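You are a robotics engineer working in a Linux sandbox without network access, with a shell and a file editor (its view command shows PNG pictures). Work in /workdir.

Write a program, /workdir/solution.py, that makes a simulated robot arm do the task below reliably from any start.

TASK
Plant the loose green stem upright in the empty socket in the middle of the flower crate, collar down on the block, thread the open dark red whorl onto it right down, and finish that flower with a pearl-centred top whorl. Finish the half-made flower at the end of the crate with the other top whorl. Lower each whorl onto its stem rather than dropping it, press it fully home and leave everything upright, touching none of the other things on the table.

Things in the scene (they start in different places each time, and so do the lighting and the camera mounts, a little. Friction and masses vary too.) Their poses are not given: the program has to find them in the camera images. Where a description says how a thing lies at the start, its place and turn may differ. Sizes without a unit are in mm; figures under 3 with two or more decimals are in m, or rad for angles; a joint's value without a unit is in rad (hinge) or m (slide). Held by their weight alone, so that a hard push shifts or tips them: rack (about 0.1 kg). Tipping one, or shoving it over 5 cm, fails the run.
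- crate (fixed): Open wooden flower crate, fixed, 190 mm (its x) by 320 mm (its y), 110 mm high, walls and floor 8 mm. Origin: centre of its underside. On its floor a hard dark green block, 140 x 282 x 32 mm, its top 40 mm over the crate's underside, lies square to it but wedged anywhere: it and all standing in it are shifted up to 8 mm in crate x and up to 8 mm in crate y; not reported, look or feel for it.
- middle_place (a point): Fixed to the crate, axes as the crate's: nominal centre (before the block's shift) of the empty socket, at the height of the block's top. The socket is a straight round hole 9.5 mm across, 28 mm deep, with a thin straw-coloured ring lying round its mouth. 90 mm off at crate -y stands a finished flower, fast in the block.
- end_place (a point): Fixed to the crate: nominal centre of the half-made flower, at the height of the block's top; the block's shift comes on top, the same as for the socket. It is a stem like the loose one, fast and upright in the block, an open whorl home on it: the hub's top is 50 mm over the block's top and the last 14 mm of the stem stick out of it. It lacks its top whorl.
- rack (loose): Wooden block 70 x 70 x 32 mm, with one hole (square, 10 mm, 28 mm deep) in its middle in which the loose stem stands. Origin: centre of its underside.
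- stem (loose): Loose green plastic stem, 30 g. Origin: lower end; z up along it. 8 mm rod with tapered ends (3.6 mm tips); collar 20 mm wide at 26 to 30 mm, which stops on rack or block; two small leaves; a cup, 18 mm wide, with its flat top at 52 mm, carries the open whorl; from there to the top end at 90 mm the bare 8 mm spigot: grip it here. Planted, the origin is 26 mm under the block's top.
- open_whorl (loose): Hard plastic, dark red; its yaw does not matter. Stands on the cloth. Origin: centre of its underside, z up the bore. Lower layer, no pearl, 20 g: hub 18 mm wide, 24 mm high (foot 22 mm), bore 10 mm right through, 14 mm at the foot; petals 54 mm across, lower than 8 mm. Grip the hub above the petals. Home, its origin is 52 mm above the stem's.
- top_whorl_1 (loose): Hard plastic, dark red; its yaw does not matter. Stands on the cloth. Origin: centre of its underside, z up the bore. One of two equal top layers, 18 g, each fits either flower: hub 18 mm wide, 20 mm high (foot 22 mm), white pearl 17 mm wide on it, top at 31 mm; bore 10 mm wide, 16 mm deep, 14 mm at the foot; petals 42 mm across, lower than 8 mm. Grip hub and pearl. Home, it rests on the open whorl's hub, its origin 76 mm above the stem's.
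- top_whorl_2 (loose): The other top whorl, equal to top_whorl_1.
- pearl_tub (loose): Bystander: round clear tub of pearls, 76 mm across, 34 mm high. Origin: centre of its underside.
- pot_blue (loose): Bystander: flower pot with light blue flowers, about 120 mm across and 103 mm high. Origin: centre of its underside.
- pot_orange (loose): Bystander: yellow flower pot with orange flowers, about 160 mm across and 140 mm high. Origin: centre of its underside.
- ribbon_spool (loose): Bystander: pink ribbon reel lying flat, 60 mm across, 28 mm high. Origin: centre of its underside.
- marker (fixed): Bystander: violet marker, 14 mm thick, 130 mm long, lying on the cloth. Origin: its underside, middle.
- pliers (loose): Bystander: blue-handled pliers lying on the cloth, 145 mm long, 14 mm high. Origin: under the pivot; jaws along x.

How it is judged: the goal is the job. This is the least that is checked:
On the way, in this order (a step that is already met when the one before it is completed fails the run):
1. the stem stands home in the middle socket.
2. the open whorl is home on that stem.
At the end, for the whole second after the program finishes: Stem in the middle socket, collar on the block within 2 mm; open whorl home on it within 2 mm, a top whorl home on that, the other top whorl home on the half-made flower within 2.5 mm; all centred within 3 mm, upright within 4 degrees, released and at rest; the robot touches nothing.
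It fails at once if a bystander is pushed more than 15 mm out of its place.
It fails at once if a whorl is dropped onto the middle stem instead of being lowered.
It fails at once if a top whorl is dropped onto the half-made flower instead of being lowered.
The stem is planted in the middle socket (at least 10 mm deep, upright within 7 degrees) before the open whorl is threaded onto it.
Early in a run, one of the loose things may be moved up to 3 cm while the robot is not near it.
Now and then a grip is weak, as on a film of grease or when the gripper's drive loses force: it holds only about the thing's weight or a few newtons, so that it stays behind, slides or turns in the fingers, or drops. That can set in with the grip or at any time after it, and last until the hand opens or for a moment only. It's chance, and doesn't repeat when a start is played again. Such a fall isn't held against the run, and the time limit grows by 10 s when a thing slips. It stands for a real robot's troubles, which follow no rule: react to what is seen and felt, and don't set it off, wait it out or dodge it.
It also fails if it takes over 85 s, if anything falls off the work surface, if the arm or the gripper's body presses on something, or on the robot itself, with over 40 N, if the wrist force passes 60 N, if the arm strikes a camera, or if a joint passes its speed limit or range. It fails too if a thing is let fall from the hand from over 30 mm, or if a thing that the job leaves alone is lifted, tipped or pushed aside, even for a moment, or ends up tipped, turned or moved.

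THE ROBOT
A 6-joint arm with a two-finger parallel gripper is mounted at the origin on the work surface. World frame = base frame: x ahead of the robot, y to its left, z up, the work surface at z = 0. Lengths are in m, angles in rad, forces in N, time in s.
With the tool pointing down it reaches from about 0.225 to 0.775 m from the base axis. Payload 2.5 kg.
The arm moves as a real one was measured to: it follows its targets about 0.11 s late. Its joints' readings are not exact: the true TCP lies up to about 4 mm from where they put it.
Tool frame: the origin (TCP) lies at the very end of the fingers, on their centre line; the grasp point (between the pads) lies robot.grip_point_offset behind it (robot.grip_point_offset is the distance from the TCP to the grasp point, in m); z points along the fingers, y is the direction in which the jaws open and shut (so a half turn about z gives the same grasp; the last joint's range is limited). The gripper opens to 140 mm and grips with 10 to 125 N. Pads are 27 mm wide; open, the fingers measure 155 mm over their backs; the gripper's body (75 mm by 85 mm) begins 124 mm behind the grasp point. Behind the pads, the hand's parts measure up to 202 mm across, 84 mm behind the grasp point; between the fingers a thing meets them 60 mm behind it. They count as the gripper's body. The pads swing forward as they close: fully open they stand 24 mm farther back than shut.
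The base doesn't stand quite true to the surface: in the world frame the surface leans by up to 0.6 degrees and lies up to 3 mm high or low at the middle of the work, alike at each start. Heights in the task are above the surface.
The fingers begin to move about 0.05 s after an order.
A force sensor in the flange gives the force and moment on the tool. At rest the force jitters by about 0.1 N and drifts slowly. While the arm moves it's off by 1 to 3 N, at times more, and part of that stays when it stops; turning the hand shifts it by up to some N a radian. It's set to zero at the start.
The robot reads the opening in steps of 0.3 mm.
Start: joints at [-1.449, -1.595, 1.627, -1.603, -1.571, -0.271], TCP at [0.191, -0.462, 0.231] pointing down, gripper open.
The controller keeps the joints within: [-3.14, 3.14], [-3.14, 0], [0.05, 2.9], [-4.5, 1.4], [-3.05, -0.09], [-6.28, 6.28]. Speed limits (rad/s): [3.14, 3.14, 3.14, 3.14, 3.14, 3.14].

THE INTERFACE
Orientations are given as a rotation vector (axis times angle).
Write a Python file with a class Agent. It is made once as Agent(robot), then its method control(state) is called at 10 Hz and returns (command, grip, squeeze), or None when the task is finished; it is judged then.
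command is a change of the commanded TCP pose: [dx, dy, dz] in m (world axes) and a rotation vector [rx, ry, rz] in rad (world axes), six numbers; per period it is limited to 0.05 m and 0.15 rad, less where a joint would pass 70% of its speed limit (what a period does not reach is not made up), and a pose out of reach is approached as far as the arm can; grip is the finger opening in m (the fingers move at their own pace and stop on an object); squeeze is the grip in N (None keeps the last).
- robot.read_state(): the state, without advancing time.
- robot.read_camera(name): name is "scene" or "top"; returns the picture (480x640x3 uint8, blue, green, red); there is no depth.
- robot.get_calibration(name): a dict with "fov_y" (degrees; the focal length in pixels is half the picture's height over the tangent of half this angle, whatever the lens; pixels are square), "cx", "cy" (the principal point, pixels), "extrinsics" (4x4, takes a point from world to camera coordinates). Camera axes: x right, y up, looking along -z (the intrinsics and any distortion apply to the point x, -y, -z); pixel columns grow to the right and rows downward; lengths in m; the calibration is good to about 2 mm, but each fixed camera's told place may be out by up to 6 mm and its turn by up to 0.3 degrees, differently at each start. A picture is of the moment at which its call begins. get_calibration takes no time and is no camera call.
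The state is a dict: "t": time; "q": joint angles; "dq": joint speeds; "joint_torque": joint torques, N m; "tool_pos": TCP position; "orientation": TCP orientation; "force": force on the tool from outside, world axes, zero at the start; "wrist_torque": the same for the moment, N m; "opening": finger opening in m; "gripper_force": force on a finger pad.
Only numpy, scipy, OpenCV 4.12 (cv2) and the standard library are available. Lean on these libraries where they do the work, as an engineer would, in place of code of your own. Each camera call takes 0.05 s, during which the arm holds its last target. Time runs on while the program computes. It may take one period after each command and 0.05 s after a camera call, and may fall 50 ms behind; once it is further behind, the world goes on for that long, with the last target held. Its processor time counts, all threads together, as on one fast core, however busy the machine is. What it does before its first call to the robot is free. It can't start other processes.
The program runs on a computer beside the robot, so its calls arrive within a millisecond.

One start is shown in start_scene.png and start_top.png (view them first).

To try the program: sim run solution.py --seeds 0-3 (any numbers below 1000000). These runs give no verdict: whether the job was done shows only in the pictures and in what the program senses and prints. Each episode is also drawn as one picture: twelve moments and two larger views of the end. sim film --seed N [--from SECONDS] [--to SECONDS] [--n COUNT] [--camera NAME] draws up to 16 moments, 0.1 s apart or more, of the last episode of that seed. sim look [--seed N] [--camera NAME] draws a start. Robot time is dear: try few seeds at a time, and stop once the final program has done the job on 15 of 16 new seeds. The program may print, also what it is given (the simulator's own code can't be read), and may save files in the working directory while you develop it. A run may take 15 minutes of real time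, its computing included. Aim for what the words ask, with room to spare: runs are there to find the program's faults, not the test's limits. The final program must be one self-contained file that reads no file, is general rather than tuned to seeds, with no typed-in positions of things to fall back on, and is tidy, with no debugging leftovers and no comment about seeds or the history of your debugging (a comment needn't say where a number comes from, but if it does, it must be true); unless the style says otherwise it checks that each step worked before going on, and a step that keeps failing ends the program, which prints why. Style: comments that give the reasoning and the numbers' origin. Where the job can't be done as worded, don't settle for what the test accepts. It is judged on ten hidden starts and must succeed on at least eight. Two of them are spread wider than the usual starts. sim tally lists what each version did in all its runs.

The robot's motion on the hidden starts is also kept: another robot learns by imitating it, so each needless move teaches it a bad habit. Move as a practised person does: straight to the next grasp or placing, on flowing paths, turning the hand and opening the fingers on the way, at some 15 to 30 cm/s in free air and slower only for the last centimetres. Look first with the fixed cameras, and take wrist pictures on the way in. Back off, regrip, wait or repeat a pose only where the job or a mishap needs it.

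```bash
cd /workdir; ls -la; sim --help; nproc; python3 -c "import scipy,numpy;print(scipy.__version__,numpy.__version__)"
```

View /workdir/start_scene.png

View /workdir/start_top.png

```text
total 836
drwxr-xr-x  3 agent agent   4096 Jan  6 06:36 .
drwxr-xr-x 23 root  root    4096 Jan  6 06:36 ..
drwxr-xr-x  2 agent agent   4096 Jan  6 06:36 pics
-rw-r--r--  1 agent agent 416229 Jan  1  1970 start_scene.png
-rw-r--r--  1 agent agent 424918 Jan  1  1970 start_top.png
usage: sim [-h] {run,look,film,tally} ...

positional arguments:
  {run,look,film,tally}

options:
  -h, --help            show this help message and exit
4
1.16.1 2.3.5
```

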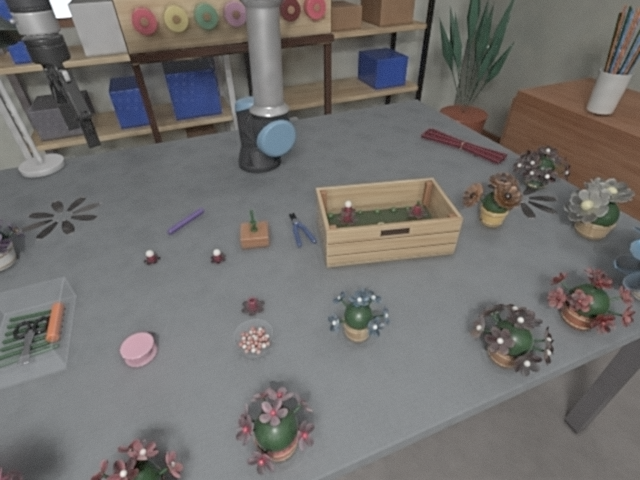

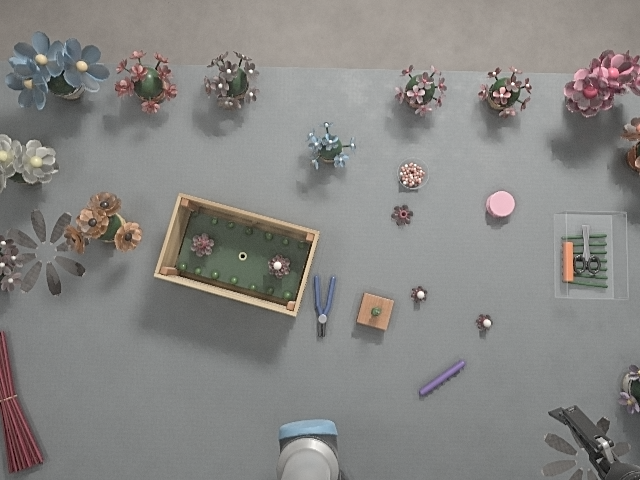

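```bash
cd /workdir; sim run --help; sim look --help; sim film --help; for s in 0 1 2 3 4 5; do sim look --seed $s; done; ls pics
```

```text
usage: sim run [-h] [--seeds SEEDS] [--film] program

positional arguments:
  program

options:
  -h, --help     show this help message and exit
  --seeds SEEDS
  --film
usage: sim look [-h] [--seed SEED] [--camera CAMERA]

options:
  -h, --help       show this help message and exit
  --seed SEED
  --camera CAMERA
usage: sim film [-h] [--seed SEED] [--from START] [--to STOP] [--n N]
                [--camera CAMERA]

options:
  -h, --help       show this help message and exit
  --seed SEED
  --from START
  --to STOP
  --n N
  --camera CAMERA
picture: /workdir/pics/look_1.png
picture: /workdir/pics/look_2.png
picture: /workdir/pics/look_3.png
picture: /workdir/pics/look_4.png
picture: /workdir/pics/look_5.png
picture: /workdir/pics/look_6.png
look_1.png
look_2.png
look_3.png
look_4.png
look_5.png
look_6.png
```

```bash
cd /workdir; python3 -c "
import cv2
for i in range(1,7): print(cv2.imread(f'pics/look_{i}.png').shape)"; for s in 0 1 2 3 4 5 6 7 8 9 10 11; do sim look --seed $s --camera top; done
```

View /workdir/pics/look_1.png

```text
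(480, 640, 3)
(480, 640, 3)
(480, 640, 3)
(480, 640, 3)
(480, 640, 3)
(480, 640, 3)
picture: /workdir/pics/look_7.png
picture: /workdir/pics/look_8.png
picture: /workdir/pics/look_9.png
picture: /workdir/pics/look_10.png
picture: /workdir/pics/look_11.png
picture: /workdir/pics/look_12.png
picture: /workdir/pics/look_13.png
picture: /workdir/pics/look_14.png
picture: /workdir/pics/look_15.png
picture: /workdir/pics/look_16.png
picture: /workdir/pics/look_17.png
picture: /workdir/pics/look_18.png
```

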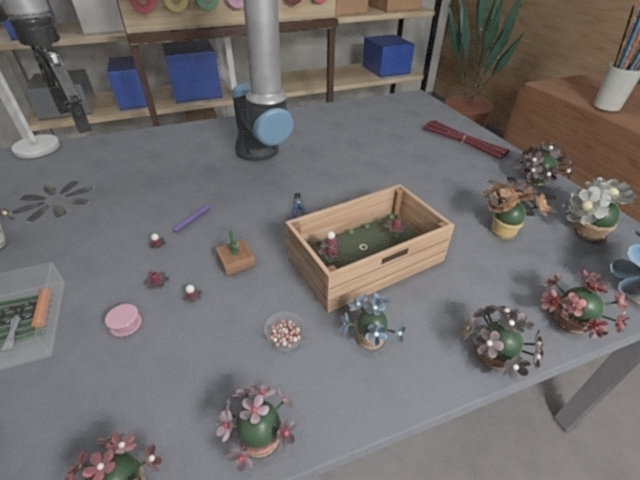

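```bash
cd /workdir; python3 -c "
import cv2,numpy as np
im=[cv2.imread(f'pics/look_{i}.png')[90:440,60:600] for i in range(7,19)]
cv2.imwrite('m.png',np.vstack([np.hstack(im[i:i+3]) for i in range(0,12,3)]))"
cat > p0.py <<'E'
import numpy as np, pickle, cv2
class Agent:
    def __init__(s,r):
        s.r=r
        print([a for a in dir(r) if not a.startswith('_')], r.grip_point_offset)
        for c in ('scene','top'): print(r.get_calibration(c))
        print(r.read_state())
    def control(s,st): return None
E
sim run p0.py --seeds 0-1
```

View /workdir/m.png

```text
seed 0: ran (1.3 s)
  peaks (forces smoothed over 0.04 s; joint_speed as a share of its limit): {'wrist_N': 0.02, 'joint_speed': 0.0}
  printed:
    ['IKError', 'get_calibration', 'grip_point_offset', 'read_camera', 'read_state'] 0.0188
    {'fov_y': 64.66446915551163, 'cx': 318.2437190597809, 'cy': 236.20708624878418, 'extrinsics': array([[ 3.53852652e-01,  9.35300785e-01,  8.61474263e-04,
            -2.15197150e-01],
           [-6.02193871e-01,  2.27123256e-01,  7.65361071e-01,
             2.89551408e-01],
           [ 7.15647149e-01, -2.71343819e-01,  6.43600567e-01,
            -1.33285481e+00],
           [ 0.00000000e+00,  0.00000000e+00,  0.00000000e+00,
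             1.00000000e+00]])}
    {'fov_y': 50.56794784214857, 'cx': 321.4830516753108, 'cy': 240.72863116826238, 'extrinsics': array([[-0.0073472 , -0.99995878,  0.00533407,  0.00941351],
           [ 0.99786713, -0.00698562,  0.064903  , -0.57053497],
           [-0.06486307,  0.00579955,  0.99787732, -1.16202291],
           [ 0.        ,  0.        ,  0.        ,  1.        ]])}
    {'t': 0.0, 'q': array([-1.4493  , -1.5945  ,  1.6272  , -1.6035  , -1.5708  , -0.271308]), 'dq': array([-6.89341010e-05, -2.40117138e-04, -9.99602239e-04,  3.28465480e-04,
           -7.38238777e-04, -1.69448346e-05]), 'joint_torque': array([ 1.07356930e-01, -2.24685538e+01, -2.37186636e+01, -2.65275198e+00,
            2.76457557e-03,  2.59889667e-03]), 'tool_pos': array([ 0.19139411, -0.46192721,  0.23119886]), 'orientation': array([ 2.61222636e+00, -1.74523503e+00, -6.10644980e-07]), 'force': array([0., 0., 0.]), 'wrist_torque': array([-4.73592192e-05, -6.66359344e-04,  4.03087697e-04]), 'gripper_force': 0.0, 'opening': 0.140007}
seed 1: ran (1.3 s)
  peaks (forces smoothed over 0.04 s; joint_speed as a share of its limit): {'wrist_N': 0.02, 'joint_speed': 0.0}
  printed:
    ['IKError', 'get_calibration', 'grip_point_offset', 'read_camera', 'read_state'] 0.0188
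    {'fov_y': 64.66446915551163, 'cx': 318.2437190597809, 'cy': 236.20708624878418, 'extrinsics': array([[ 0.38772393,  0.92176436,  0.00453985, -0.24242069],
           [-0.5680929 ,  0.2350739 ,  0.78867656,  0.27226188],
           [ 0.72590675, -0.30836783,  0.61479157, -1.320308  ],
           [ 0.        ,  0.        ,  0.        ,  1.        ]])}
    {'fov_y': 50.56794784214857, 'cx': 321.4830516753108, 'cy': 240.72863116826238, 'extrinsics': array([[-2.01471578e-02, -9.99796579e-01,  9.44984994e-04,
             3.12522335e-02],
           [ 9.96996285e-01, -2.00200129e-02,  7.48171621e-02,
            -5.65761126e-01],
           [-7.47830241e-02,  2.44949970e-03,  9.97196821e-01,
            -1.17860171e+00],
           [ 0.00000000e+00,  0.00000000e+00,  0.00000000e+00,
             1.00000000e+00]])}
    {'t': 0.0, 'q': array([-1.4493  , -1.5945  ,  1.6272  , -1.6035  , -1.5708  , -0.271296]), 'dq': array([-4.79576658e-04,  4.93572251e-05, -9.12019261e-04,  5.50894886e-04,
            4.04451280e-04,  5.01191770e-04]), 'joint_torque': array([ 1.08781428e-01, -2.24771677e+01, -2.37154124e+01, -2.65177644e+00,
            1.00234984e-02,  6.08852624e-03]), 'tool_pos': array([ 0.19139411, -0.46192721,  0.23119886]), 'orientation': array([ 2.61221589e+00, -1.74525070e+00, -6.10596158e-07]), 'force': array([0., 0., 0.]), 'wrist_torque': array([0.00772348, 0.00514869, 0.00291029]), 'gripper_force': 0.0, 'opening': 0.140007}
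2 run
```

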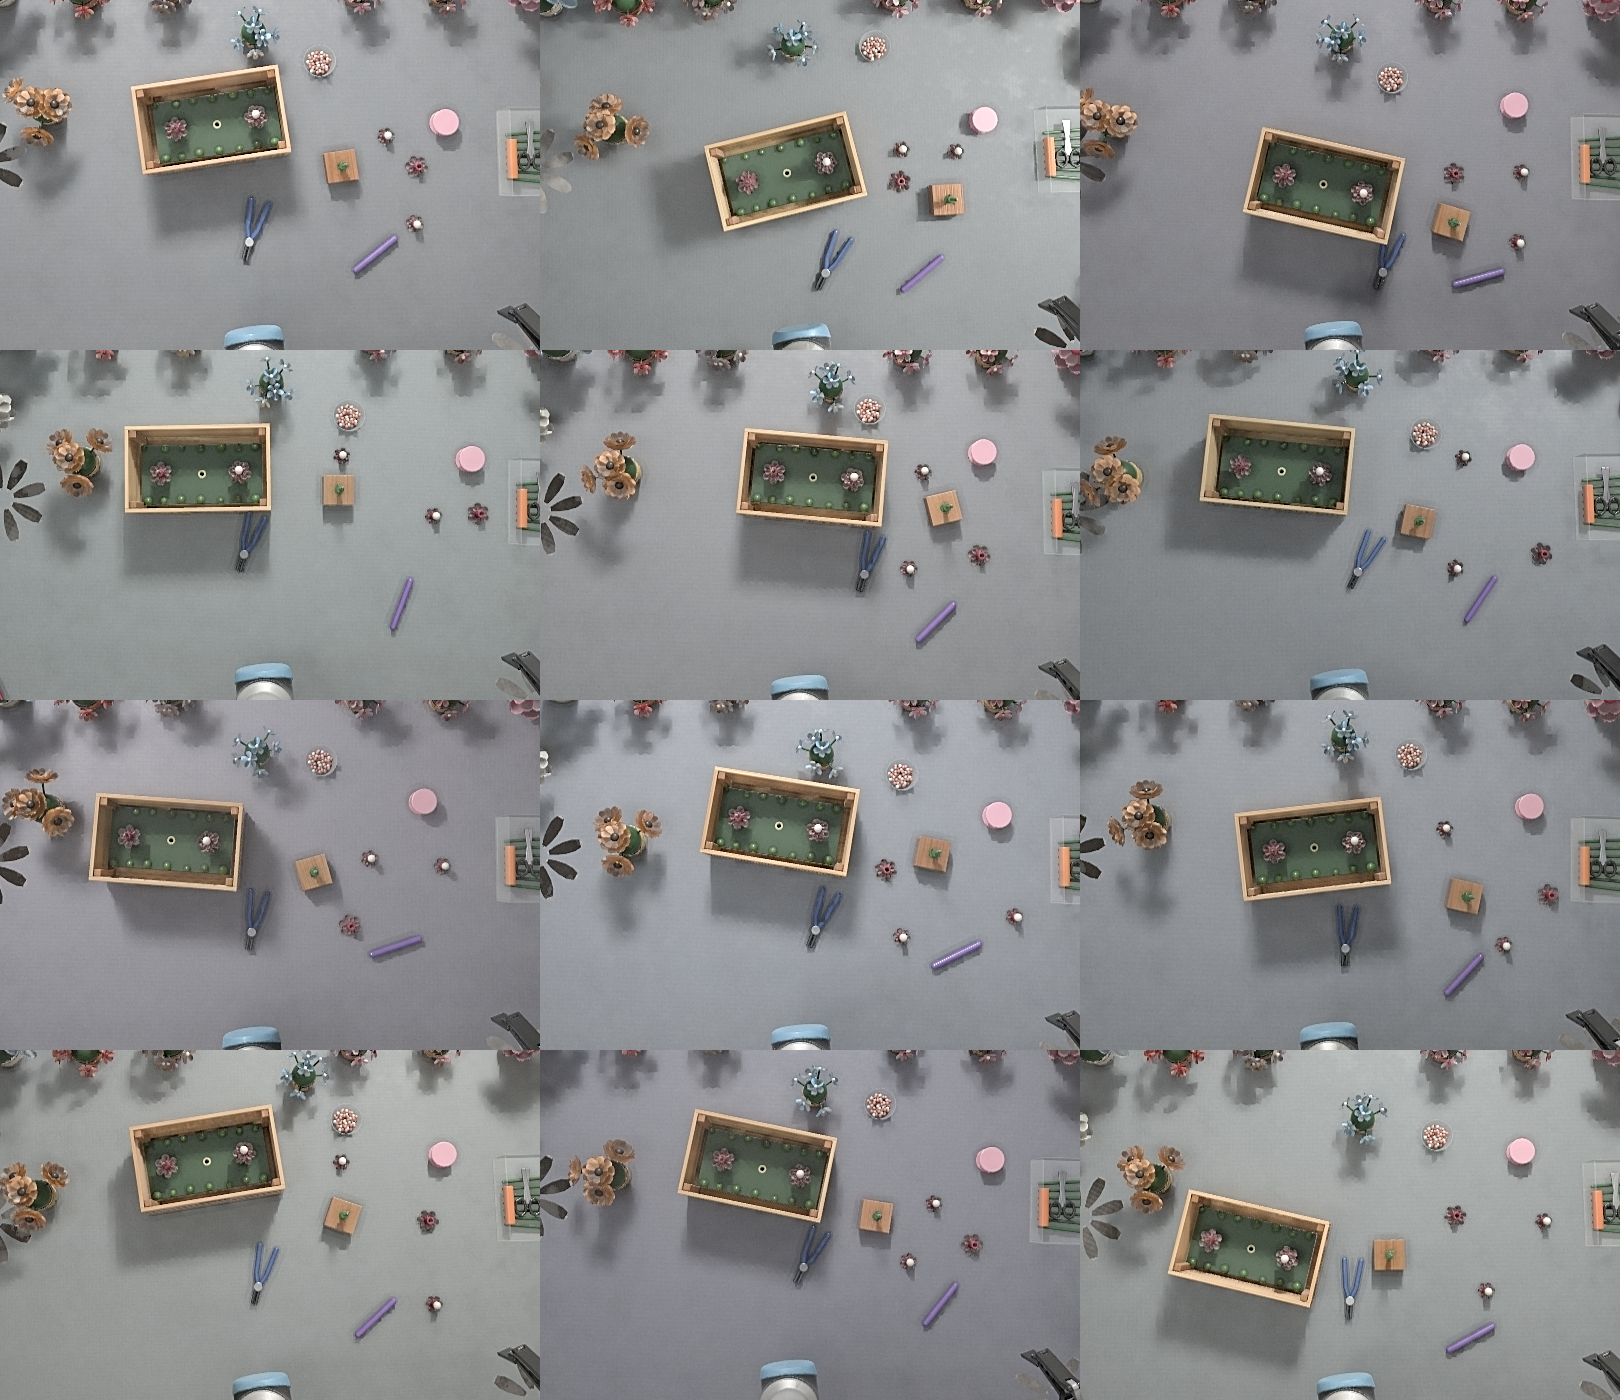

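```bash
cd /workdir; mkdir -p d; cat > p1.py <<'E'
import numpy as np, pickle, cv2, time
from scipy.spatial.transform import Rotation as Rot
def ori(yaw,tilt=0):
    # yaw: world direction of jaw axis
    y=np.array([np.cos(yaw),np.sin(yaw),0]); z=np.array([0,0,-1.]); x=np.cross(y,z)
    return Rot.from_matrix(np.c_[x,y,z])*Rot.from_rotvec([0,tilt,0])
class Agent:
    def __init__(s,r):
        s.r=r; s.log=[]; st=r.read_state(); s.p=st['tool_pos'].copy(); s.R=Rot.from_rotvec(st['orientation']); s.g=0.14
        print(s.R.as_matrix())
        s.cal={c:r.get_calibration(c) for c in('top','scene')}
        s.gen=s.run(); s.tr=[]
    def snap(s):
        d={}
        for c in('top','scene'):
            st=s.r.read_state(); d[c]=(st,s.r.read_camera(c))
        s.log.append(d)
    def go(s,p,R,g,T,snap=False):
        p0=s.p.copy();R0=s.R;w=(R*R0.inv()).as_rotvec();n=int(T*10)
        for i in range(1,n+1):
            u=i/n;u=u*u*(3-2*u)
            pn=p0+(np.array(p)-p0)*u;Rn=Rot.from_rotvec(w*u)*R0
            c=np.r_[pn-s.p,(Rn*s.R.inv()).as_rotvec()];s.p=pn;s.R=Rn
            yield c,g,40
            if snap and i%3==0: s.snap()
        for i in range(4): yield np.zeros(6),g,40
        s.snap()
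    def run(s):
        s.snap();s.snap()
        D=np.radians
        yield from s.go([.35,-.3,.15],ori(D(-180)),.04,2,True)
        for p,y,t,g in [([.45,-.15,.13],-180,0,.04),([.45,-.15,.13],-180,25,.04),([.45,-.15,.13],-180,-25,.04),([.45,-.15,.13],-90,0,.04),([.45,-.15,.13],-90,25,.04),([.45,-.15,.13],-90,-25,.04),
           ([.58,.15,.16],-90,25,.04),([.58,.15,.16],-90,-25,.04),([.58,.15,.16],-90,0,.04),([.58,.15,.16],-180,0,.04),([.58,.15,.16],-180,25,.04),([.58,.15,.16],-180,-25,.04),([.5,-.3,.13],-90,0,.0),([.5,-.3,.13],-90,0,.08),([.5,-.3,.13],-90,0,.14)]:
            yield from s.go(p,ori(D(y),D(t)),g,2)
        pickle.dump((s.cal,s.log,s.tr),open('d/p1.pkl','wb'))
    def control(s,st):
        s.tr.append((st,s.p.copy()))
        return next(s.gen,None)
E
sim run p1.py --seeds 0; python3 -c "
import pickle,cv2,numpy as np
cal,log,tr=pickle.load(open('d/p1.pkl','rb'))
def proj(c,p):
    q=c['extrinsics']@np.r_[p,1];f=240/np.tan(np.radians(c['fov_y']/2));return np.array([c['cx']+f*q[0]/-q[2],c['cy']+f*q[1]/q[2]])
for c in ('top','scene'):
    T=[]
    for d in log:
        st,im=d[c];u=proj(cal[c],st['tool_pos'])
        t=cv2.resize(cv2.getRectSubPix(im,(90,90),tuple(u)),None,fx=3,fy=3,interpolation=cv2.INTER_CUBIC);cv2.circle(t,(135,135),2,(0,0,255),-1);T.append(t)
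    print(len(T))
    cv2.imwrite(c+'.png',np.vstack([np.hstack(T[i:i+6]) for i in range(0,24,6)]))
"
```

View /workdir/top.png

View /workdir/scene.png

```text
seed 0: ran (42.1 s)
  peaks (forces smoothed over 0.04 s; joint_speed as a share of its limit): {'wrist_N': 1.77, 'joint_speed': 0.48}
  printed:
    [[ 3.82780664e-01 -9.23839252e-01 -3.20094390e-06]
     [-9.23839252e-01 -3.82780664e-01 -4.09131148e-06]
     [ 2.55445470e-06  4.52323254e-06 -1.00000000e+00]]
seed 0 drawn, picture: /workdir/pics/film_3_0.png
1 run
24
24
```

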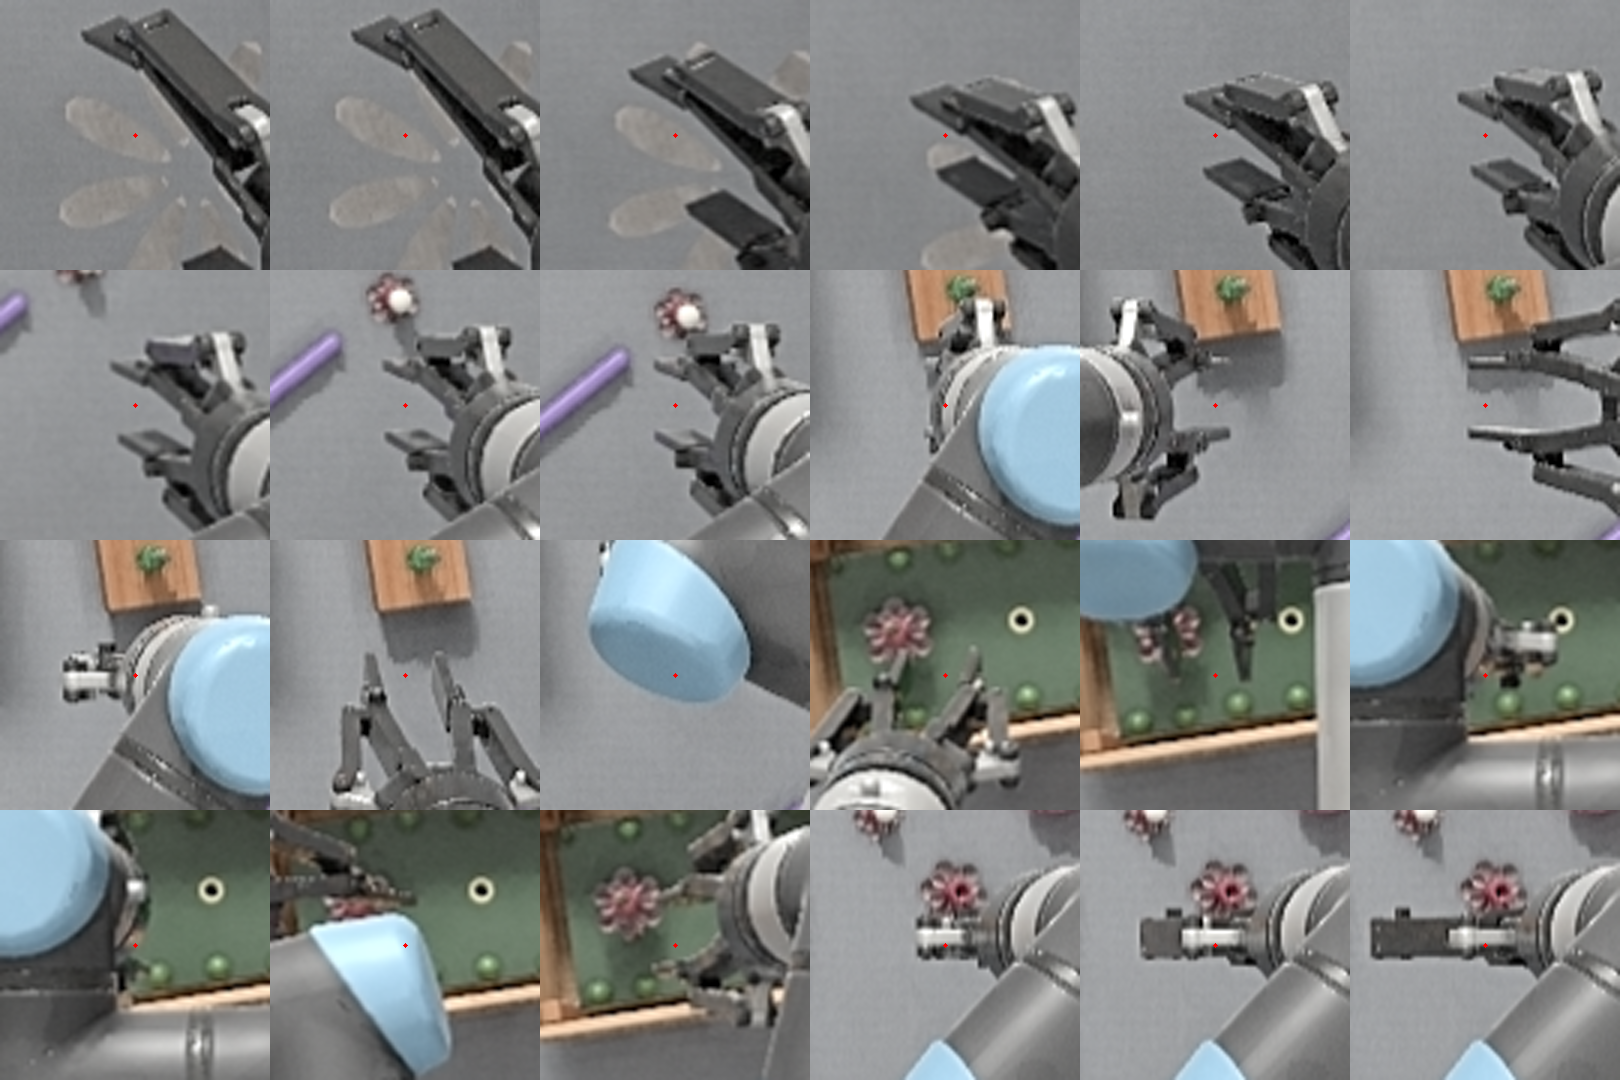

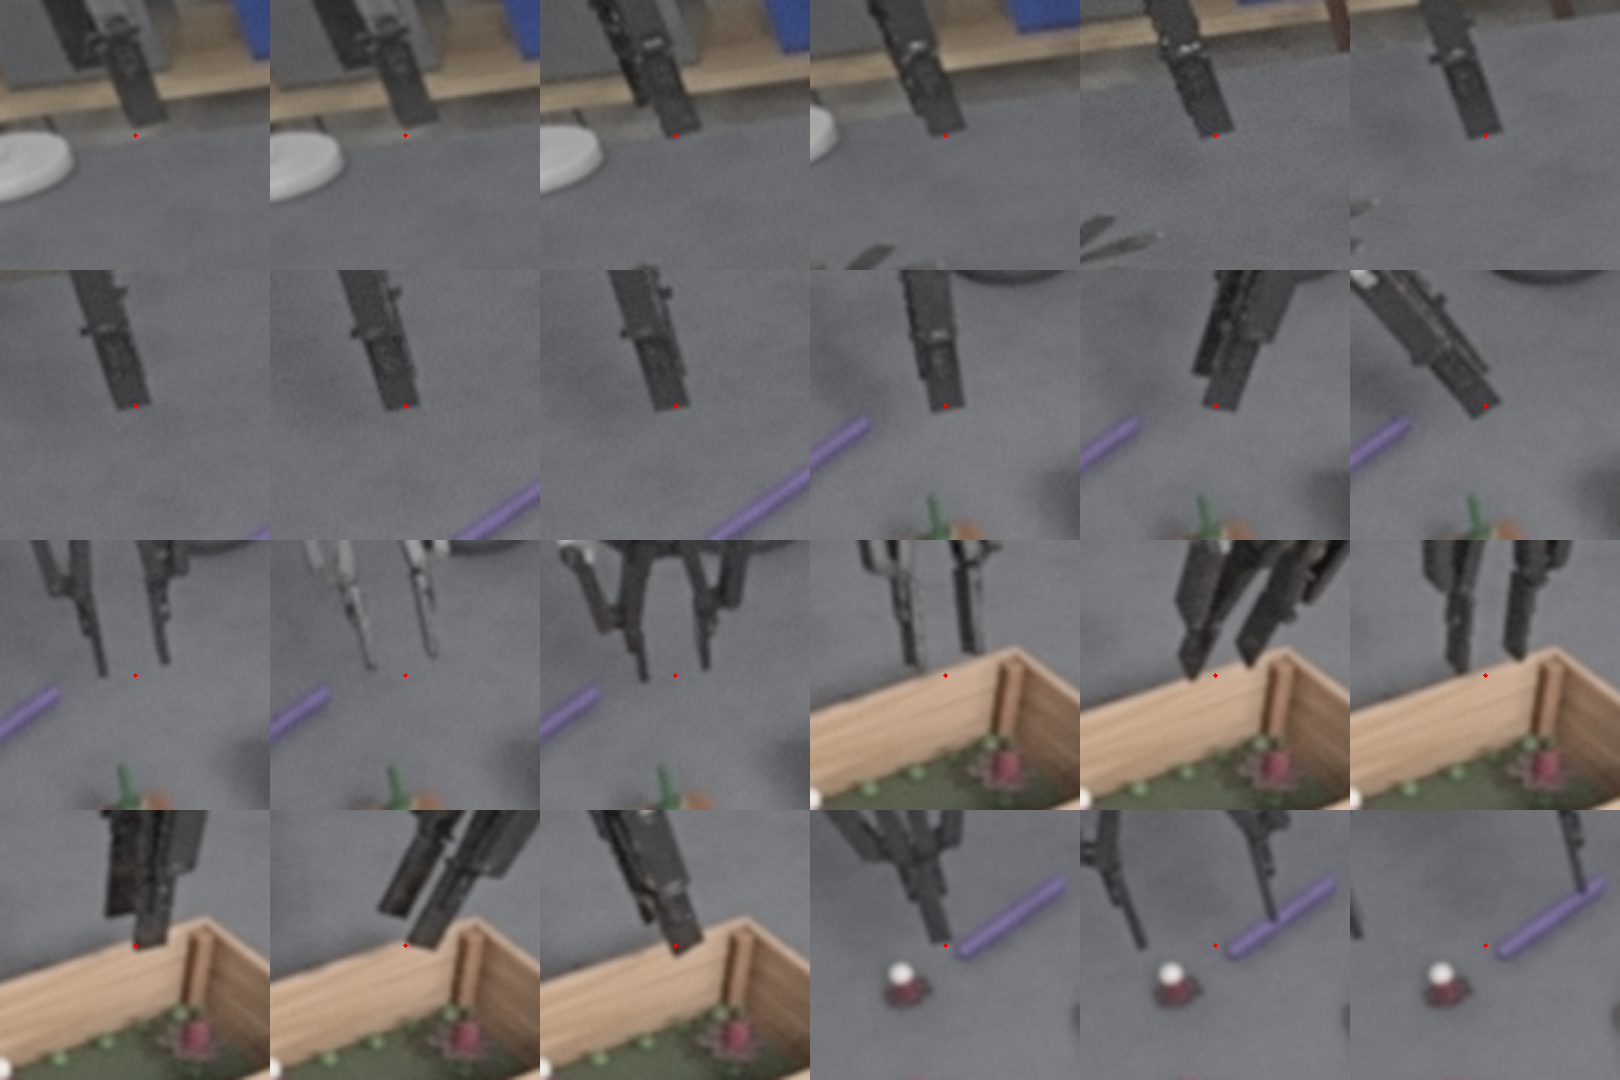

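```bash
cd /workdir; cat > u.py <<'E'
import pickle,cv2,numpy as np
def proj(c,p):
    q=c['extrinsics']@np.r_[p,1];f=240/np.tan(np.radians(c['fov_y']/2));return np.array([c['cx']+f*q[0]/-q[2],c['cy']+f*q[1]/q[2]])
def crop(im,u,n=40,k=8): return cv2.resize(cv2.getRectSubPix(im,(n,n),(float(round(u[0])+.5),float(round(u[1])+.5))),None,fx=k,fy=k,interpolation=cv2.INTER_CUBIC)
E
python3 -c "
from u import *
cal,log,tr=pickle.load(open('d/p1.pkl','rb'))
t=log[0]['top'][1];s=log[0]['scene'][1]
r1=[crop(t,u) for u in [(401,257),(446,225),(476,256),(277,214),(236,218)]]
r2=[crop(s,u) for u in [(234,250),(191,293),(155,279),(363,246),(395,224)]]
r3=[crop(log[i][c][1],proj(cal[c],log[i][c][0]['tool_pos']+[0,0,.015])) for i,c in [(13,'top'),(13,'scene'),(12,'scene'),(9,'scene'),(15,'top')]]
cv2.imwrite('m.png',np.vstack([np.hstack(r) for r in (r1,r2,r3)]))
cv2.imwrite('m2.png',np.vstack([cv2.resize(t,None,fx=1.5,fy=1.5),cv2.resize(s,None,fx=1.5,fy=1.5)]))
for d in log: print(d['top'][1][330:360,100:200].mean((0,1)).round(1),d['scene'][1][330:380,180:220].mean((0,1)).round(1),d['top'][0]['opening'],d['top'][0]['force'].round(1))
for st,p in tr[:32]: print(round(st['t'],2),((st['tool_pos']-p)*1000).round(1))
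"
```

View /workdir/m.png

View /workdir/m2.png

```text
[158.5 156.1 154. ] [133.3 128.2 126.1] 0.140007 [0. 0. 0.]
[158.5 156.1 154. ] [133.3 128.2 126.1] 0.140007 [-0.  -0.2  0.1]
[158.4 156.1 153.9] [133.4 128.2 126.1] 0.080004 [-0.5 -0.6 -0.3]
[158.5 156.1 154. ] [133.5 128.3 126.2] 0.040002 [-0.5 -0.5 -0.4]
[158.5 156.1 154. ] [133.8 128.6 126.5] 0.040002 [-1.1 -0.6 -0. ]
[158.8 156.4 154.3] [134.3 129.1 126.9] 0.040002 [ 0.3 -0.6 -0.2]
[159.5 157.2 155. ] [134.6 129.5 127.3] 0.040002 [ 0.7 -0.5  0.1]
[159.7 157.4 155.3] [134.9 129.7 127.5] 0.040002 [ 1.3 -0.8 -0.9]
[159.8 157.5 155.4] [135.1 129.9 127.7] 0.040002 [ 1.8 -0.9 -0.1]
[161.2 158.9 156.8] [135.  129.7 127.5] 0.040002 [ 1.2 -0.6 -0.3]
[162.2 159.9 157.7] [135.6 130.3 128.1] 0.040002 [ 2.6 -1.1 -2.2]
[163.  160.6 158.4] [135.2 130.  127.8] 0.040002 [ 2.  -0.4  1.9]
[161.3 159.  156.9] [135.1 129.9 127.6] 0.040002 [-5.  -2.5  0.1]
[160.2 157.8 155.6] [133.9 128.7 126.5] 0.040002 [-5.2 -2.7 -1.9]
[160.2 157.9 155.7] [133.2 128.  125.8] 0.040002 [-5.8 -1.5  1.5]
[162.3 158.7 154.2] [136.5 131.1 128.9] 0.040002 [-4.5 -2.7 -2.4]
[153.2 150.9 148.9] [137.7 132.4 130.1] 0.040002 [-5.8 -1.9  1.9]
[156.7 154.4 152.4] [137.3 132.  129.8] 0.040002 [-5.5 -2.3 -0.1]
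[156.7 154.4 152.3] [137.4 132.  129.7] 0.040002 [ 1.2 -0.5 -0.4]
[160.  157.7 155.6] [137.5 132.1 129.9] 0.040002 [ 2.2 -1.2 -1.9]
[158.4 156.1 154.1] [135.8 130.5 128.3] 0.040002 [ 0.8 -0.7  2.6]
[161.7 159.3 157.1] [135.8 130.6 128.3] 0.0 [-5.9 -2.6 -0.3]
[161.9 159.4 157.3] [135.8 130.6 128.3] 0.080004 [-5.6 -2.6 -0.1]
[162.  159.6 157.4] [135.7 130.4 128.2] 0.140007 [-5.6 -2.5 -0.5]
0.0 [0. 0. 0.]
0.3 [-0.9 -0.9  0.5]
0.4 [-2.8 -2.9  1.4]
0.5 [-4.8 -4.9  2.4]
0.7 [-5.6 -5.8  2.8]
0.8 [-7.9 -8.2  4. ]
0.9 [-9.2 -9.6  4.7]
1.1 [-8.5 -8.9  4.4]
1.2 [-10.8 -11.2   5.6]
1.3 [-11.5 -12.    5.9]
1.5 [ -9.7 -10.1   5.1]
1.6 [-11.6 -12.1   6. ]
1.7 [-11.7 -12.2   6. ]
1.9 [-9.1 -9.5  4.7]
2.0 [-10.3 -10.8   5.3]
2.1 [ -9.7 -10.1   5. ]
2.3 [-6.8 -7.1  3.6]
2.4 [-7.  -7.3  3.6]
2.5 [-5.6 -5.8  2.9]
2.7 [-2.8 -2.8  1.4]
2.8 [-1.6 -1.6  0.8]
2.9 [-0.3 -0.3  0.1]
3.0 [-0. -0.  0.]
3.1 [-0.  0. -0.]
3.2 [ 0.  0. -0.]
3.4 [-0.6 -0.9  0.1]
3.5 [-1.8 -2.7  0.4]
3.6 [-3.  -4.5  0.6]
3.7 [-4.1 -6.2  0.8]
3.8 [-5.  -7.6  1. ]
3.9 [-5.8 -8.8  1.2]
4.0 [-6.4 -9.8  1.3]
```

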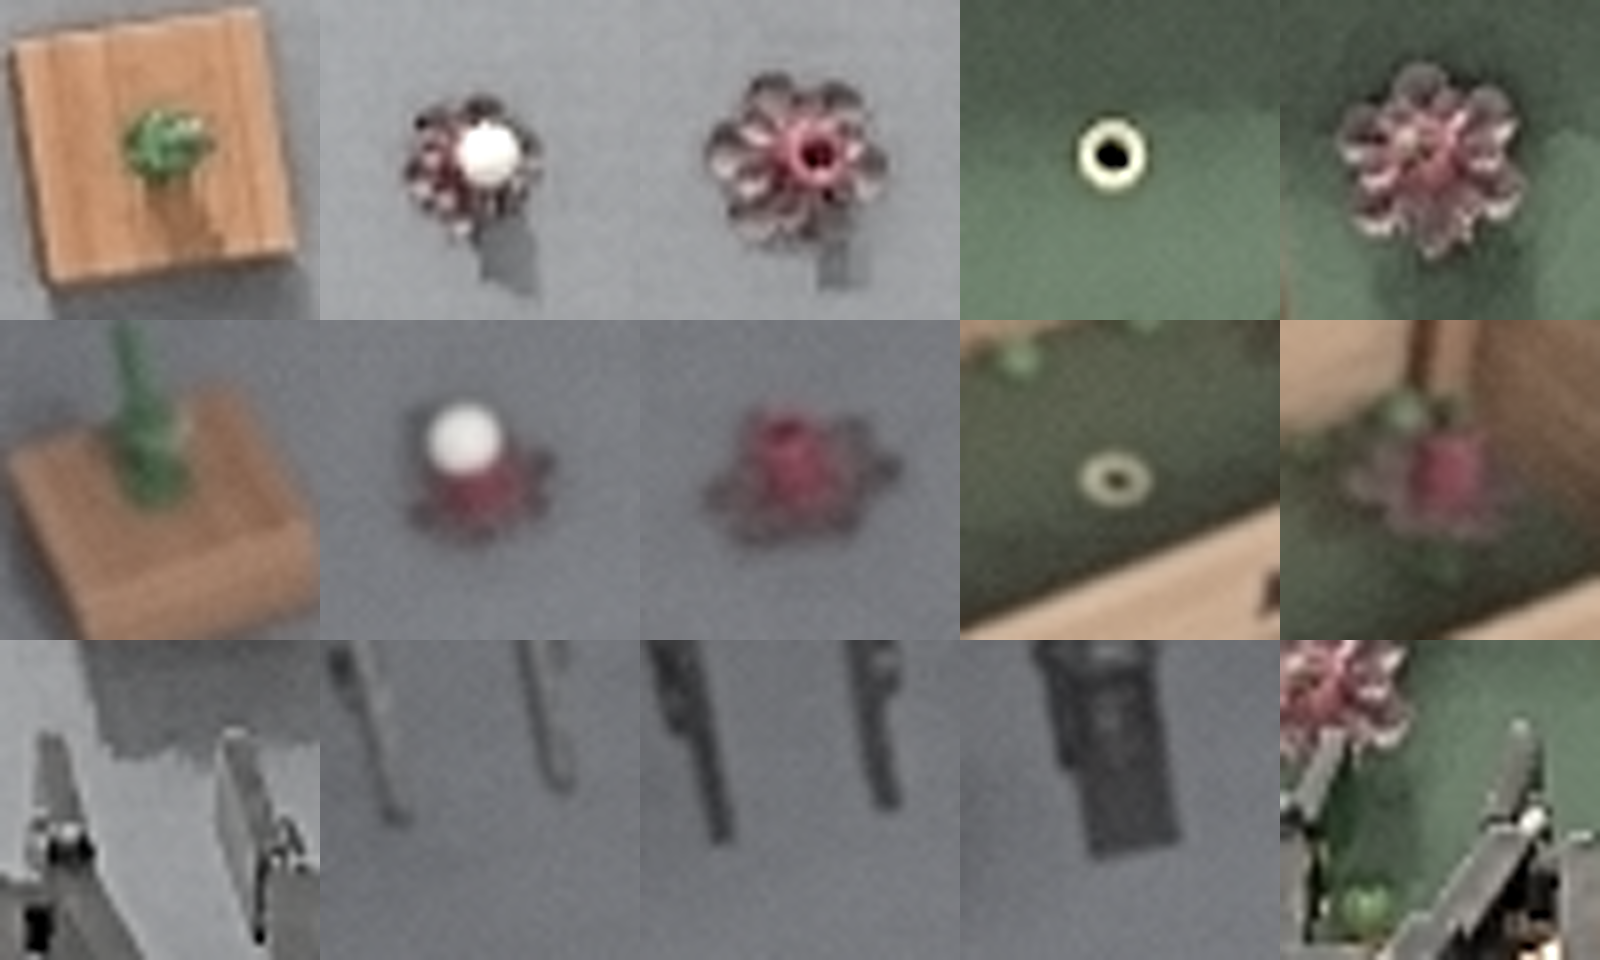

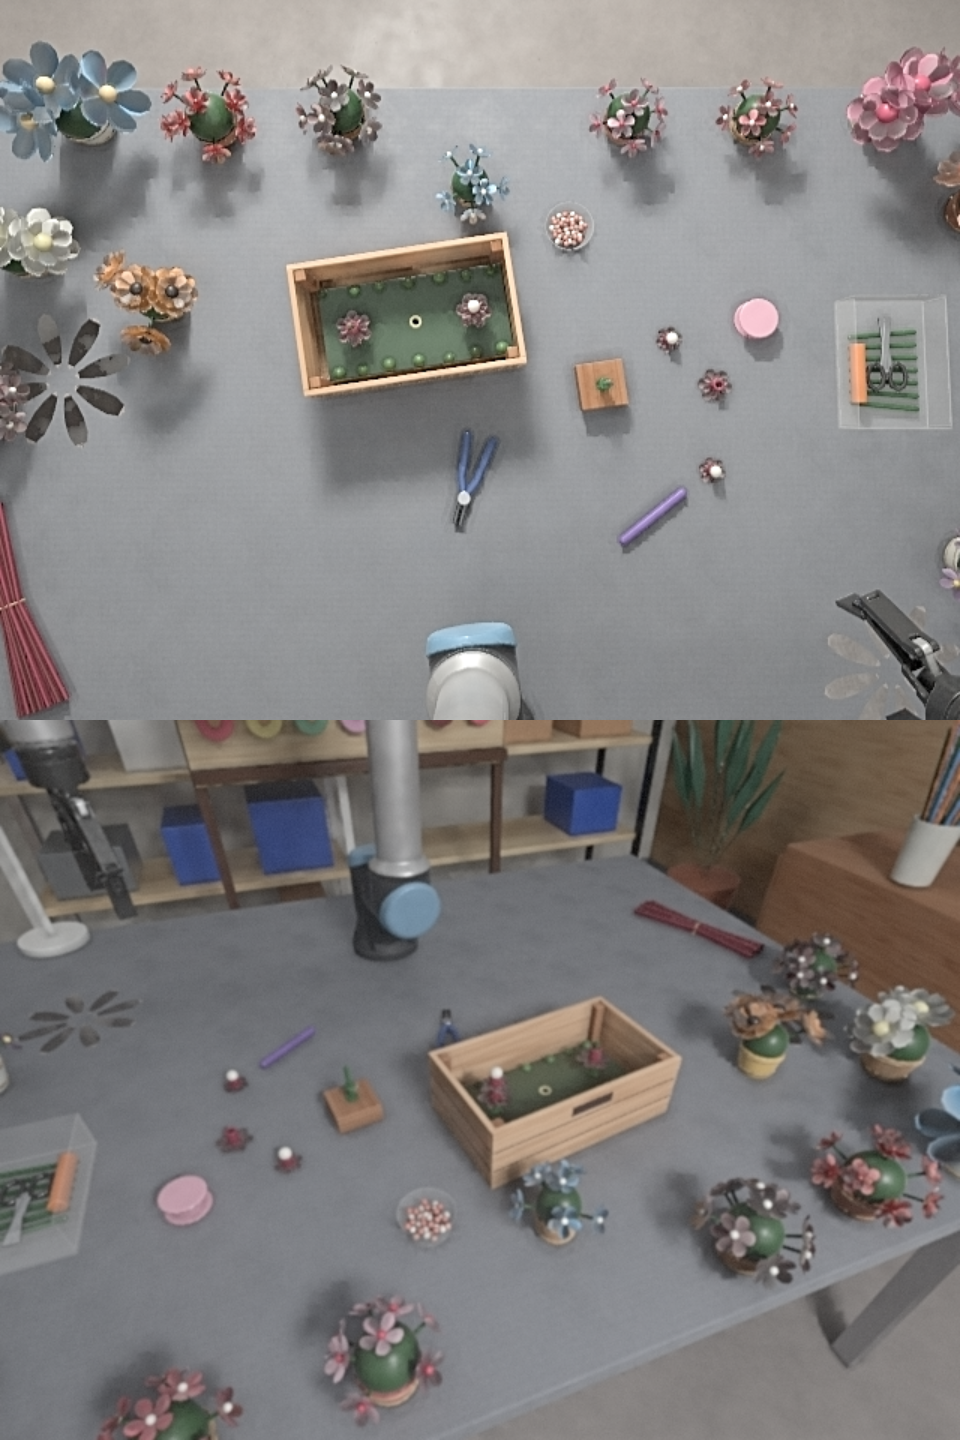

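```bash
cd /workdir; mkdir -p L; for s in $(seq 0 39); do for c in top scene; do f=$(sim look --seed $s --camera $c | awk '{print $2}'); mv $f L/${c}_$s.png; done; done
cat > ft.py <<'E'
from u import *
from scipy.spatial.transform import Rotation as Rot
from scipy.optimize import least_squares
from scipy.special import ndtr
import itertools,time
cal,log,tr=pickle.load(open('d/p1.pkl','rb'))
def P(c,p):
    q=np.atleast_2d(p)@c['extrinsics'][:3,:3].T+c['extrinsics'][:3,3];f=240/np.tan(np.radians(c['fov_y']/2));return np.c_[c['cx']+f*q[:,0]/-q[:,2],c['cy']+f*q[:,1]/q[:,2]]
def dist(pts,px):
    h=pts[cv2.convexHull(pts.astype('f4'),returnPoints=False)[:,0]]
    e=np.roll(h,-1,0)-h; n=np.c_[e[:,1],-e[:,0]]/np.linalg.norm(e,axis=1)[:,None]
    return (px@n.T-(h*n).sum(1)).max(1)
def box(*r): return np.array(list(itertools.product(*r)))
def fit(c,st,im,bg,W=.0125,T=.0065,free=False,sig=.8):
    R=Rot.from_rotvec(st['orientation']).as_matrix();p=st['tool_pos'];w=st['opening']/2
    back=.1*(.99875-np.sqrt(1-(w/.1-.05)**2))
    eye=(np.linalg.inv(c['extrinsics'])[:3,3]-p)@R; side=np.sign(eye[1])
    pr=lambda b:P(c,p+(b-[0,0,back])@R.T)
    def parts(W,T):
        o=[]
        for s in(side,-side):
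            ys=(s*w,s*(w+T)); yf=max(ys,key=lambda y:y*side)
            o.append((pr(box((-W,W),ys,(-.06,0))),pr(box((-W,W),(yf,),(-.06,0)))))
        return o
    u0=P(c,p)[0]; g=np.mgrid[-60:61,-60:61].reshape(2,-1).T+np.round(u0)
    near=np.min([dist(pr(box((-W,W),(s*w,s*(w+T)),(-.024,0))),g) for s in(1,-1)],0)<3
    rest=np.min([dist(pr(box((-.018,.018),(s*w,s*(w+.016)),(-.033,-.06))),g) for s in(1,-1)]+[dist(pr(box((-.02,.02),(s*w,s*(w+.035)),(-.055,-.14))),g) for s in(1,-1)],0)<1
    px=g[near&~rest]; px=px[(px>8).all(1)&(px<[630,470]).all(1)]
    if len(px)<40: return None
    I=cv2.cvtColor(im,6).astype(float);B=cv2.cvtColor(bg,6).astype(float)
    def design(px,W,T):
        vis=np.ones(len(px));cols=[]
        for a,f in parts(W,T):
            al=ndtr(-dist(a,px)/sig);cols+=[al*vis,ndtr(-dist(f,px)/sig)*vis];vis=vis*(1-al)
        return np.array(cols).T,vis
    def res(A,vis,q):
        i=I[q[:,1],q[:,0]];M=np.c_[A,vis*B[q[:,1],q[:,0]]/128];return i-M@np.linalg.solve(M.T@M+1e-3*np.eye(5),M.T@i)
    A,vis=design(px,W,T);q=px.astype(int)
    def sc(d):
        qq=q+d;r=res(A,vis,qq);i=I[qq[:,1],qq[:,0]];b=B[qq[:,1],qq[:,0]]
        return (r@r)/np.sum((i-b*(i@b)/(b@b))**2)
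    d=np.array(min(itertools.product(range(-6,7),repeat=2),key=sc));q=q+d
    if free: s=least_squares(lambda x:res(*design(q-x[:2],x[2]/1e3,x[3]/1e3),q),np.r_[d,W*1e3,T*1e3],diff_step=None)
    else: s=least_squares(lambda x:res(*design(q-x,W,T),q),d.astype(float))
    rms=np.sqrt(np.mean(s.fun**2));cov=np.linalg.pinv(s.jac.T@s.jac)*rms**2
    return s.x.round(2),round(rms,1),np.sqrt(np.diag(cov)).round(2),round(sc(d*0),2),len(px)
if __name__=='__main__':
  for cn in('top','scene'):
    for i,d in enumerate(log):
        st,im=d[cn];t=time.time();bg=log[0 if i>5 else 16][cn][1]
        print(cn,i,st['tool_pos'].round(2),fit(cal[cn],st,im,bg,free=True,sig=.5 if cn=='top' else .9),round(time.time()-t,3))
E
python3 ft.py
```

```text
top 0 [ 0.19 -0.46  0.23] (array([-5.15, -0.33,  4.32,  5.02]), np.float64(7.6), array([0.11, 0.11, 0.17, 0.29]), np.float64(0.09), 69) 0.17
top 1 [ 0.19 -0.46  0.23] (array([-5.16, -0.33,  4.3 ,  5.01]), np.float64(7.6), array([0.1 , 0.11, 0.17, 0.28]), np.float64(0.09), 69) 0.188
top 2 [ 0.2  -0.46  0.23] (array([-0.53, -0.83, 12.66,  6.82]), np.float64(8.8), array([0.04, 0.03, 0.07, 0.13]), np.float64(0.06), 318) 0.219
top 3 [ 0.22 -0.44  0.22] (array([-0.36, -1.02, 13.  ,  6.35]), np.float64(8.8), array([ 8.08,  2.96, 16.35,  0.16]), np.float64(0.06), 235) 0.196
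top 4 [ 0.25 -0.41  0.2 ] (array([-0.5 , -0.97, 12.92,  5.86]), np.float64(7.6), array([0.05, 0.03, 0.08, 0.1 ]), np.float64(0.07), 237) 0.146
top 5 [ 0.28 -0.37  0.18] (array([-0.42, -1.13, 12.93,  6.57]), np.float64(10.8), array([0.09, 0.05, 0.16, 0.28]), np.float64(0.16), 210) 0.117
top 6 [ 0.32 -0.34  0.17] (array([-0.38, -1.13, 13.2 ,  5.82]), np.float64(9.9), array([0.13, 0.06, 0.24, 0.18]), np.float64(0.21), 179) 0.159
top 7 [ 0.34 -0.31  0.16] (array([-0.47, -1.19, 13.48,  5.75]), np.float64(12.9), array([0.2 , 0.09, 0.38, 0.29]), np.float64(0.37), 161) 0.17
top 8 [ 0.35 -0.3   0.15] (array([-0.34, -1.62, 13.69,  6.5 ]), np.float64(5.9), array([1.39, 0.06, 2.82, 0.3 ]), np.float64(0.37), 147) 0.141
top 9 [ 0.45 -0.15  0.13] (array([ 3.17, -1.74, 14.47,  7.31]), np.float64(34.1), array([ 4.92,  0.17, 10.45,  0.37]), np.float64(0.81), 82) 0.245
top 10 [ 0.45 -0.15  0.13] (array([ 3.13, -1.22,  1.87,  3.83]), np.float64(7.9), array([0.23, 0.04, 0.51, 0.16]), np.float64(0.34), 122) 0.134
top 11 [ 0.45 -0.15  0.13] (array([ 37.47,  -3.2 , 103.08,   5.73]), np.float64(12.4), array([ 4.54,  0.16, 10.34,  0.17]), np.float64(0.23), 216) 0.211
top 12 [ 0.45 -0.15  0.13] (array([ 2.21,  6.21, 16.36, 51.45]), np.float64(27.3), array([0.18, 0.3 , 0.64, 0.  ]), np.float64(0.57), 78) 0.21
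top 13 [ 0.45 -0.15  0.13] (array([-0.77, -1.87, 12.27,  7.81]), np.float64(9.3), array([0.08, 0.34, 0.77, 0.27]), np.float64(0.32), 196) 0.251
top 14 [ 0.45 -0.15  0.13] (array([-12.53, -26.22,  77.78,  20.82]), np.float64(3.1), array([ 1.98, 19.15, 40.16,  1.11]), np.float64(0.73), 174) 0.282
top 15 [0.58 0.15 0.16] (array([-1.46, -3.32, 12.03,  6.89]), np.float64(8.8), array([0.04, 0.32, 0.68, 0.17]), np.float64(0.42), 163) 0.18
top 16 [0.58 0.15 0.16] (array([-0.97, -3.35, 13.2 ,  6.94]), np.float64(10.6), array([0.06, 0.31, 0.72, 0.3 ]), np.float64(0.21), 214) 0.197
top 17 [0.58 0.15 0.16] (array([  0.36,  -4.47,  11.21, -18.  ]), np.float64(22.9), array([0.58, 0.36, 0.77, 1.09]), np.float64(0.58), 101) 0.25
top 18 [0.58 0.15 0.16] (array([-4.09,  4.59, 16.84,  3.97]), np.float64(25.9), array([ 82.64,   0.56, 168.88,   1.65]), np.float64(0.75), 102) 0.185
top 19 [0.58 0.15 0.16] (array([ 34.22,  -8.93, 127.51,  17.27]), np.float64(25.8), array([16.66,  0.8 , 43.87,  1.27]), np.float64(0.59), 223) 3.228
top 20 [0.58 0.15 0.16] (array([ 1.72, -3.96, 16.58,  6.76]), np.float64(13.6), array([0.88, 0.18, 1.85, 1.03]), np.float64(0.63), 137) 0.136
top 21 [ 0.5  -0.3   0.13] None 0.011
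top 22 [ 0.5  -0.3   0.13] (array([  0.63, -62.97, 135.92,   6.5 ]), np.float64(34.5), array([ 0.93, 32.25, 65.21,  0.  ]), np.float64(0.61), 131) 0.176
top 23 [ 0.5  -0.3   0.13] (array([-3.02, -3.39, 14.45,  6.5 ]), np.float64(25.8), array([0.36, 0.38, 0.82, 0.  ]), np.float64(0.85), 147) 0.145
scene 0 [ 0.19 -0.46  0.23] (array([-1.21, -4.43, 12.41,  5.48]), np.float64(5.1), array([0.07, 0.06, 0.11, 0.56]), np.float64(0.07), 433) 0.104
scene 1 [ 0.19 -0.46  0.23] (array([-1.27, -4.44, 12.45,  6.17]), np.float64(4.9), array([0.07, 0.06, 0.12, 0.54]), np.float64(0.07), 433) 0.107
scene 2 [ 0.2  -0.45  0.23] (array([-1.  , -4.46, 12.48,  7.36]), np.float64(4.7), array([0.1 , 0.11, 0.14, 0.79]), np.float64(0.08), 331) 0.12
scene 3 [ 0.22 -0.43  0.22] (array([-0.73, -3.98, 12.77,  5.52]), np.float64(4.5), array([0.07, 0.09, 0.11, 0.58]), np.float64(0.07), 285) 0.152
scene 4 [ 0.25 -0.4   0.2 ] (array([-1.06, -4.25, 12.46,  7.  ]), np.float64(3.4), array([0.08, 0.13, 0.08, 0.78]), np.float64(0.03), 255) 0.151
scene 5 [ 0.29 -0.36  0.18] (array([-0.85, -2.92, 12.94, -1.27]), np.float64(3.8), array([0.03, 0.04, 0.1 , 2.6 ]), np.float64(0.05), 236) 0.231
scene 6 [ 0.32 -0.33  0.17] (array([-1.55, -3.88, 12.55,  6.04]), np.float64(3.7), array([0.08, 0.28, 0.11, 1.37]), np.float64(0.05), 232) 0.242
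scene 7 [ 0.34 -0.31  0.15] (array([-1.79, -4.54, 12.35,  9.59]), np.float64(3.2), array([0.06, 0.28, 0.09, 1.32]), np.float64(0.04), 239) 0.259
scene 8 [ 0.35 -0.3   0.15] (array([-1.68, -3.75, 12.3 ,  5.28]), np.float64(3.3), array([0.05, 0.21, 0.09, 0.99]), np.float64(0.04), 237) 0.139
scene 9 [ 0.45 -0.15  0.13] (array([-0.61, -3.9 , 12.18,  5.46]), np.float64(3.3), array([0.07, 0.19, 0.06, 0.8 ]), np.float64(0.02), 221) 0.148
scene 10 [ 0.45 -0.15  0.13] (array([-0.64, -4.34, 12.2 ,  7.27]), np.float64(3.8), array([0.03, 0.04, 0.08, 0.22]), np.float64(0.04), 324) 0.163
scene 11 [ 0.45 -0.15  0.13] (array([-1.2 , -3.34, 12.25,  5.24]), np.float64(3.5), array([0.06, 0.11, 0.09, 0.47]), np.float64(0.03), 252) 0.132
scene 12 [ 0.45 -0.15  0.13] (array([-1.01, -3.47, 10.45,  7.19]), np.float64(4.1), array([0.09, 0.24, 1.06, 0.11]), np.float64(0.05), 276) 0.138
scene 13 [ 0.45 -0.15  0.13] (array([-5.5 , -7.17, 69.24,  4.65]), np.float64(5.2), array([0.52, 0.57, 8.57, 0.38]), np.float64(0.31), 311) 0.344
scene 14 [ 0.45 -0.15  0.13] (array([-0.96, -3.17, 10.66,  7.21]), np.float64(4.2), array([0.13, 0.44, 1.23, 0.14]), np.float64(0.07), 183) 0.125
scene 15 [0.58 0.15 0.16] (array([ 0.12, -5.06, 10.84,  8.2 ]), np.float64(5.4), array([0.03, 0.05, 0.16, 0.1 ]), np.float64(0.09), 436) 0.148
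scene 16 [0.58 0.15 0.16] (array([ 0.34, -4.53, 11.95,  6.5 ]), np.float64(7.0), array([0.03, 0.05, 0.11, 0.13]), np.float64(0.06), 253) 0.147
scene 17 [0.58 0.15 0.16] (array([ 0.08, -4.74, 10.96,  7.32]), np.float64(5.7), array([0.03, 0.04, 0.12, 0.1 ]), np.float64(0.05), 378) 0.161
scene 18 [0.58 0.15 0.16] (array([ 0.04, -4.66, 12.21,  6.51]), np.float64(5.6), array([0.03, 0.03, 0.08, 0.13]), np.float64(0.03), 360) 0.143
scene 19 [0.58 0.15 0.16] (array([ 0.05, -4.6 , 12.49,  6.69]), np.float64(7.8), array([0.03, 0.04, 0.11, 0.16]), np.float64(0.06), 466) 0.198
scene 20 [0.58 0.15 0.16] (array([ 0.12, -4.32, 12.09,  5.36]), np.float64(5.2), array([0.08, 0.1 , 0.07, 0.39]), np.float64(0.04), 220) 0.141
scene 21 [ 0.5  -0.3   0.13] (array([-1.4 , -2.23,  4.48,  6.66]), np.float64(4.0), array([0.07, 0.22, 0.85, 0.11]), np.float64(0.06), 174) 0.149
scene 22 [ 0.5  -0.3   0.13] (array([-1.78, -8.56, 27.43,  6.55]), np.float64(4.3), array([0.06, 0.47, 1.6 , 0.11]), np.float64(0.11), 318) 0.221
scene 23 [ 0.5  -0.3   0.13] (array([-1.31, -4.64, 13.83,  7.39]), np.float64(3.9), array([0.04, 0.17, 0.6 , 0.1 ]), np.float64(0.08), 331) 0.274
```

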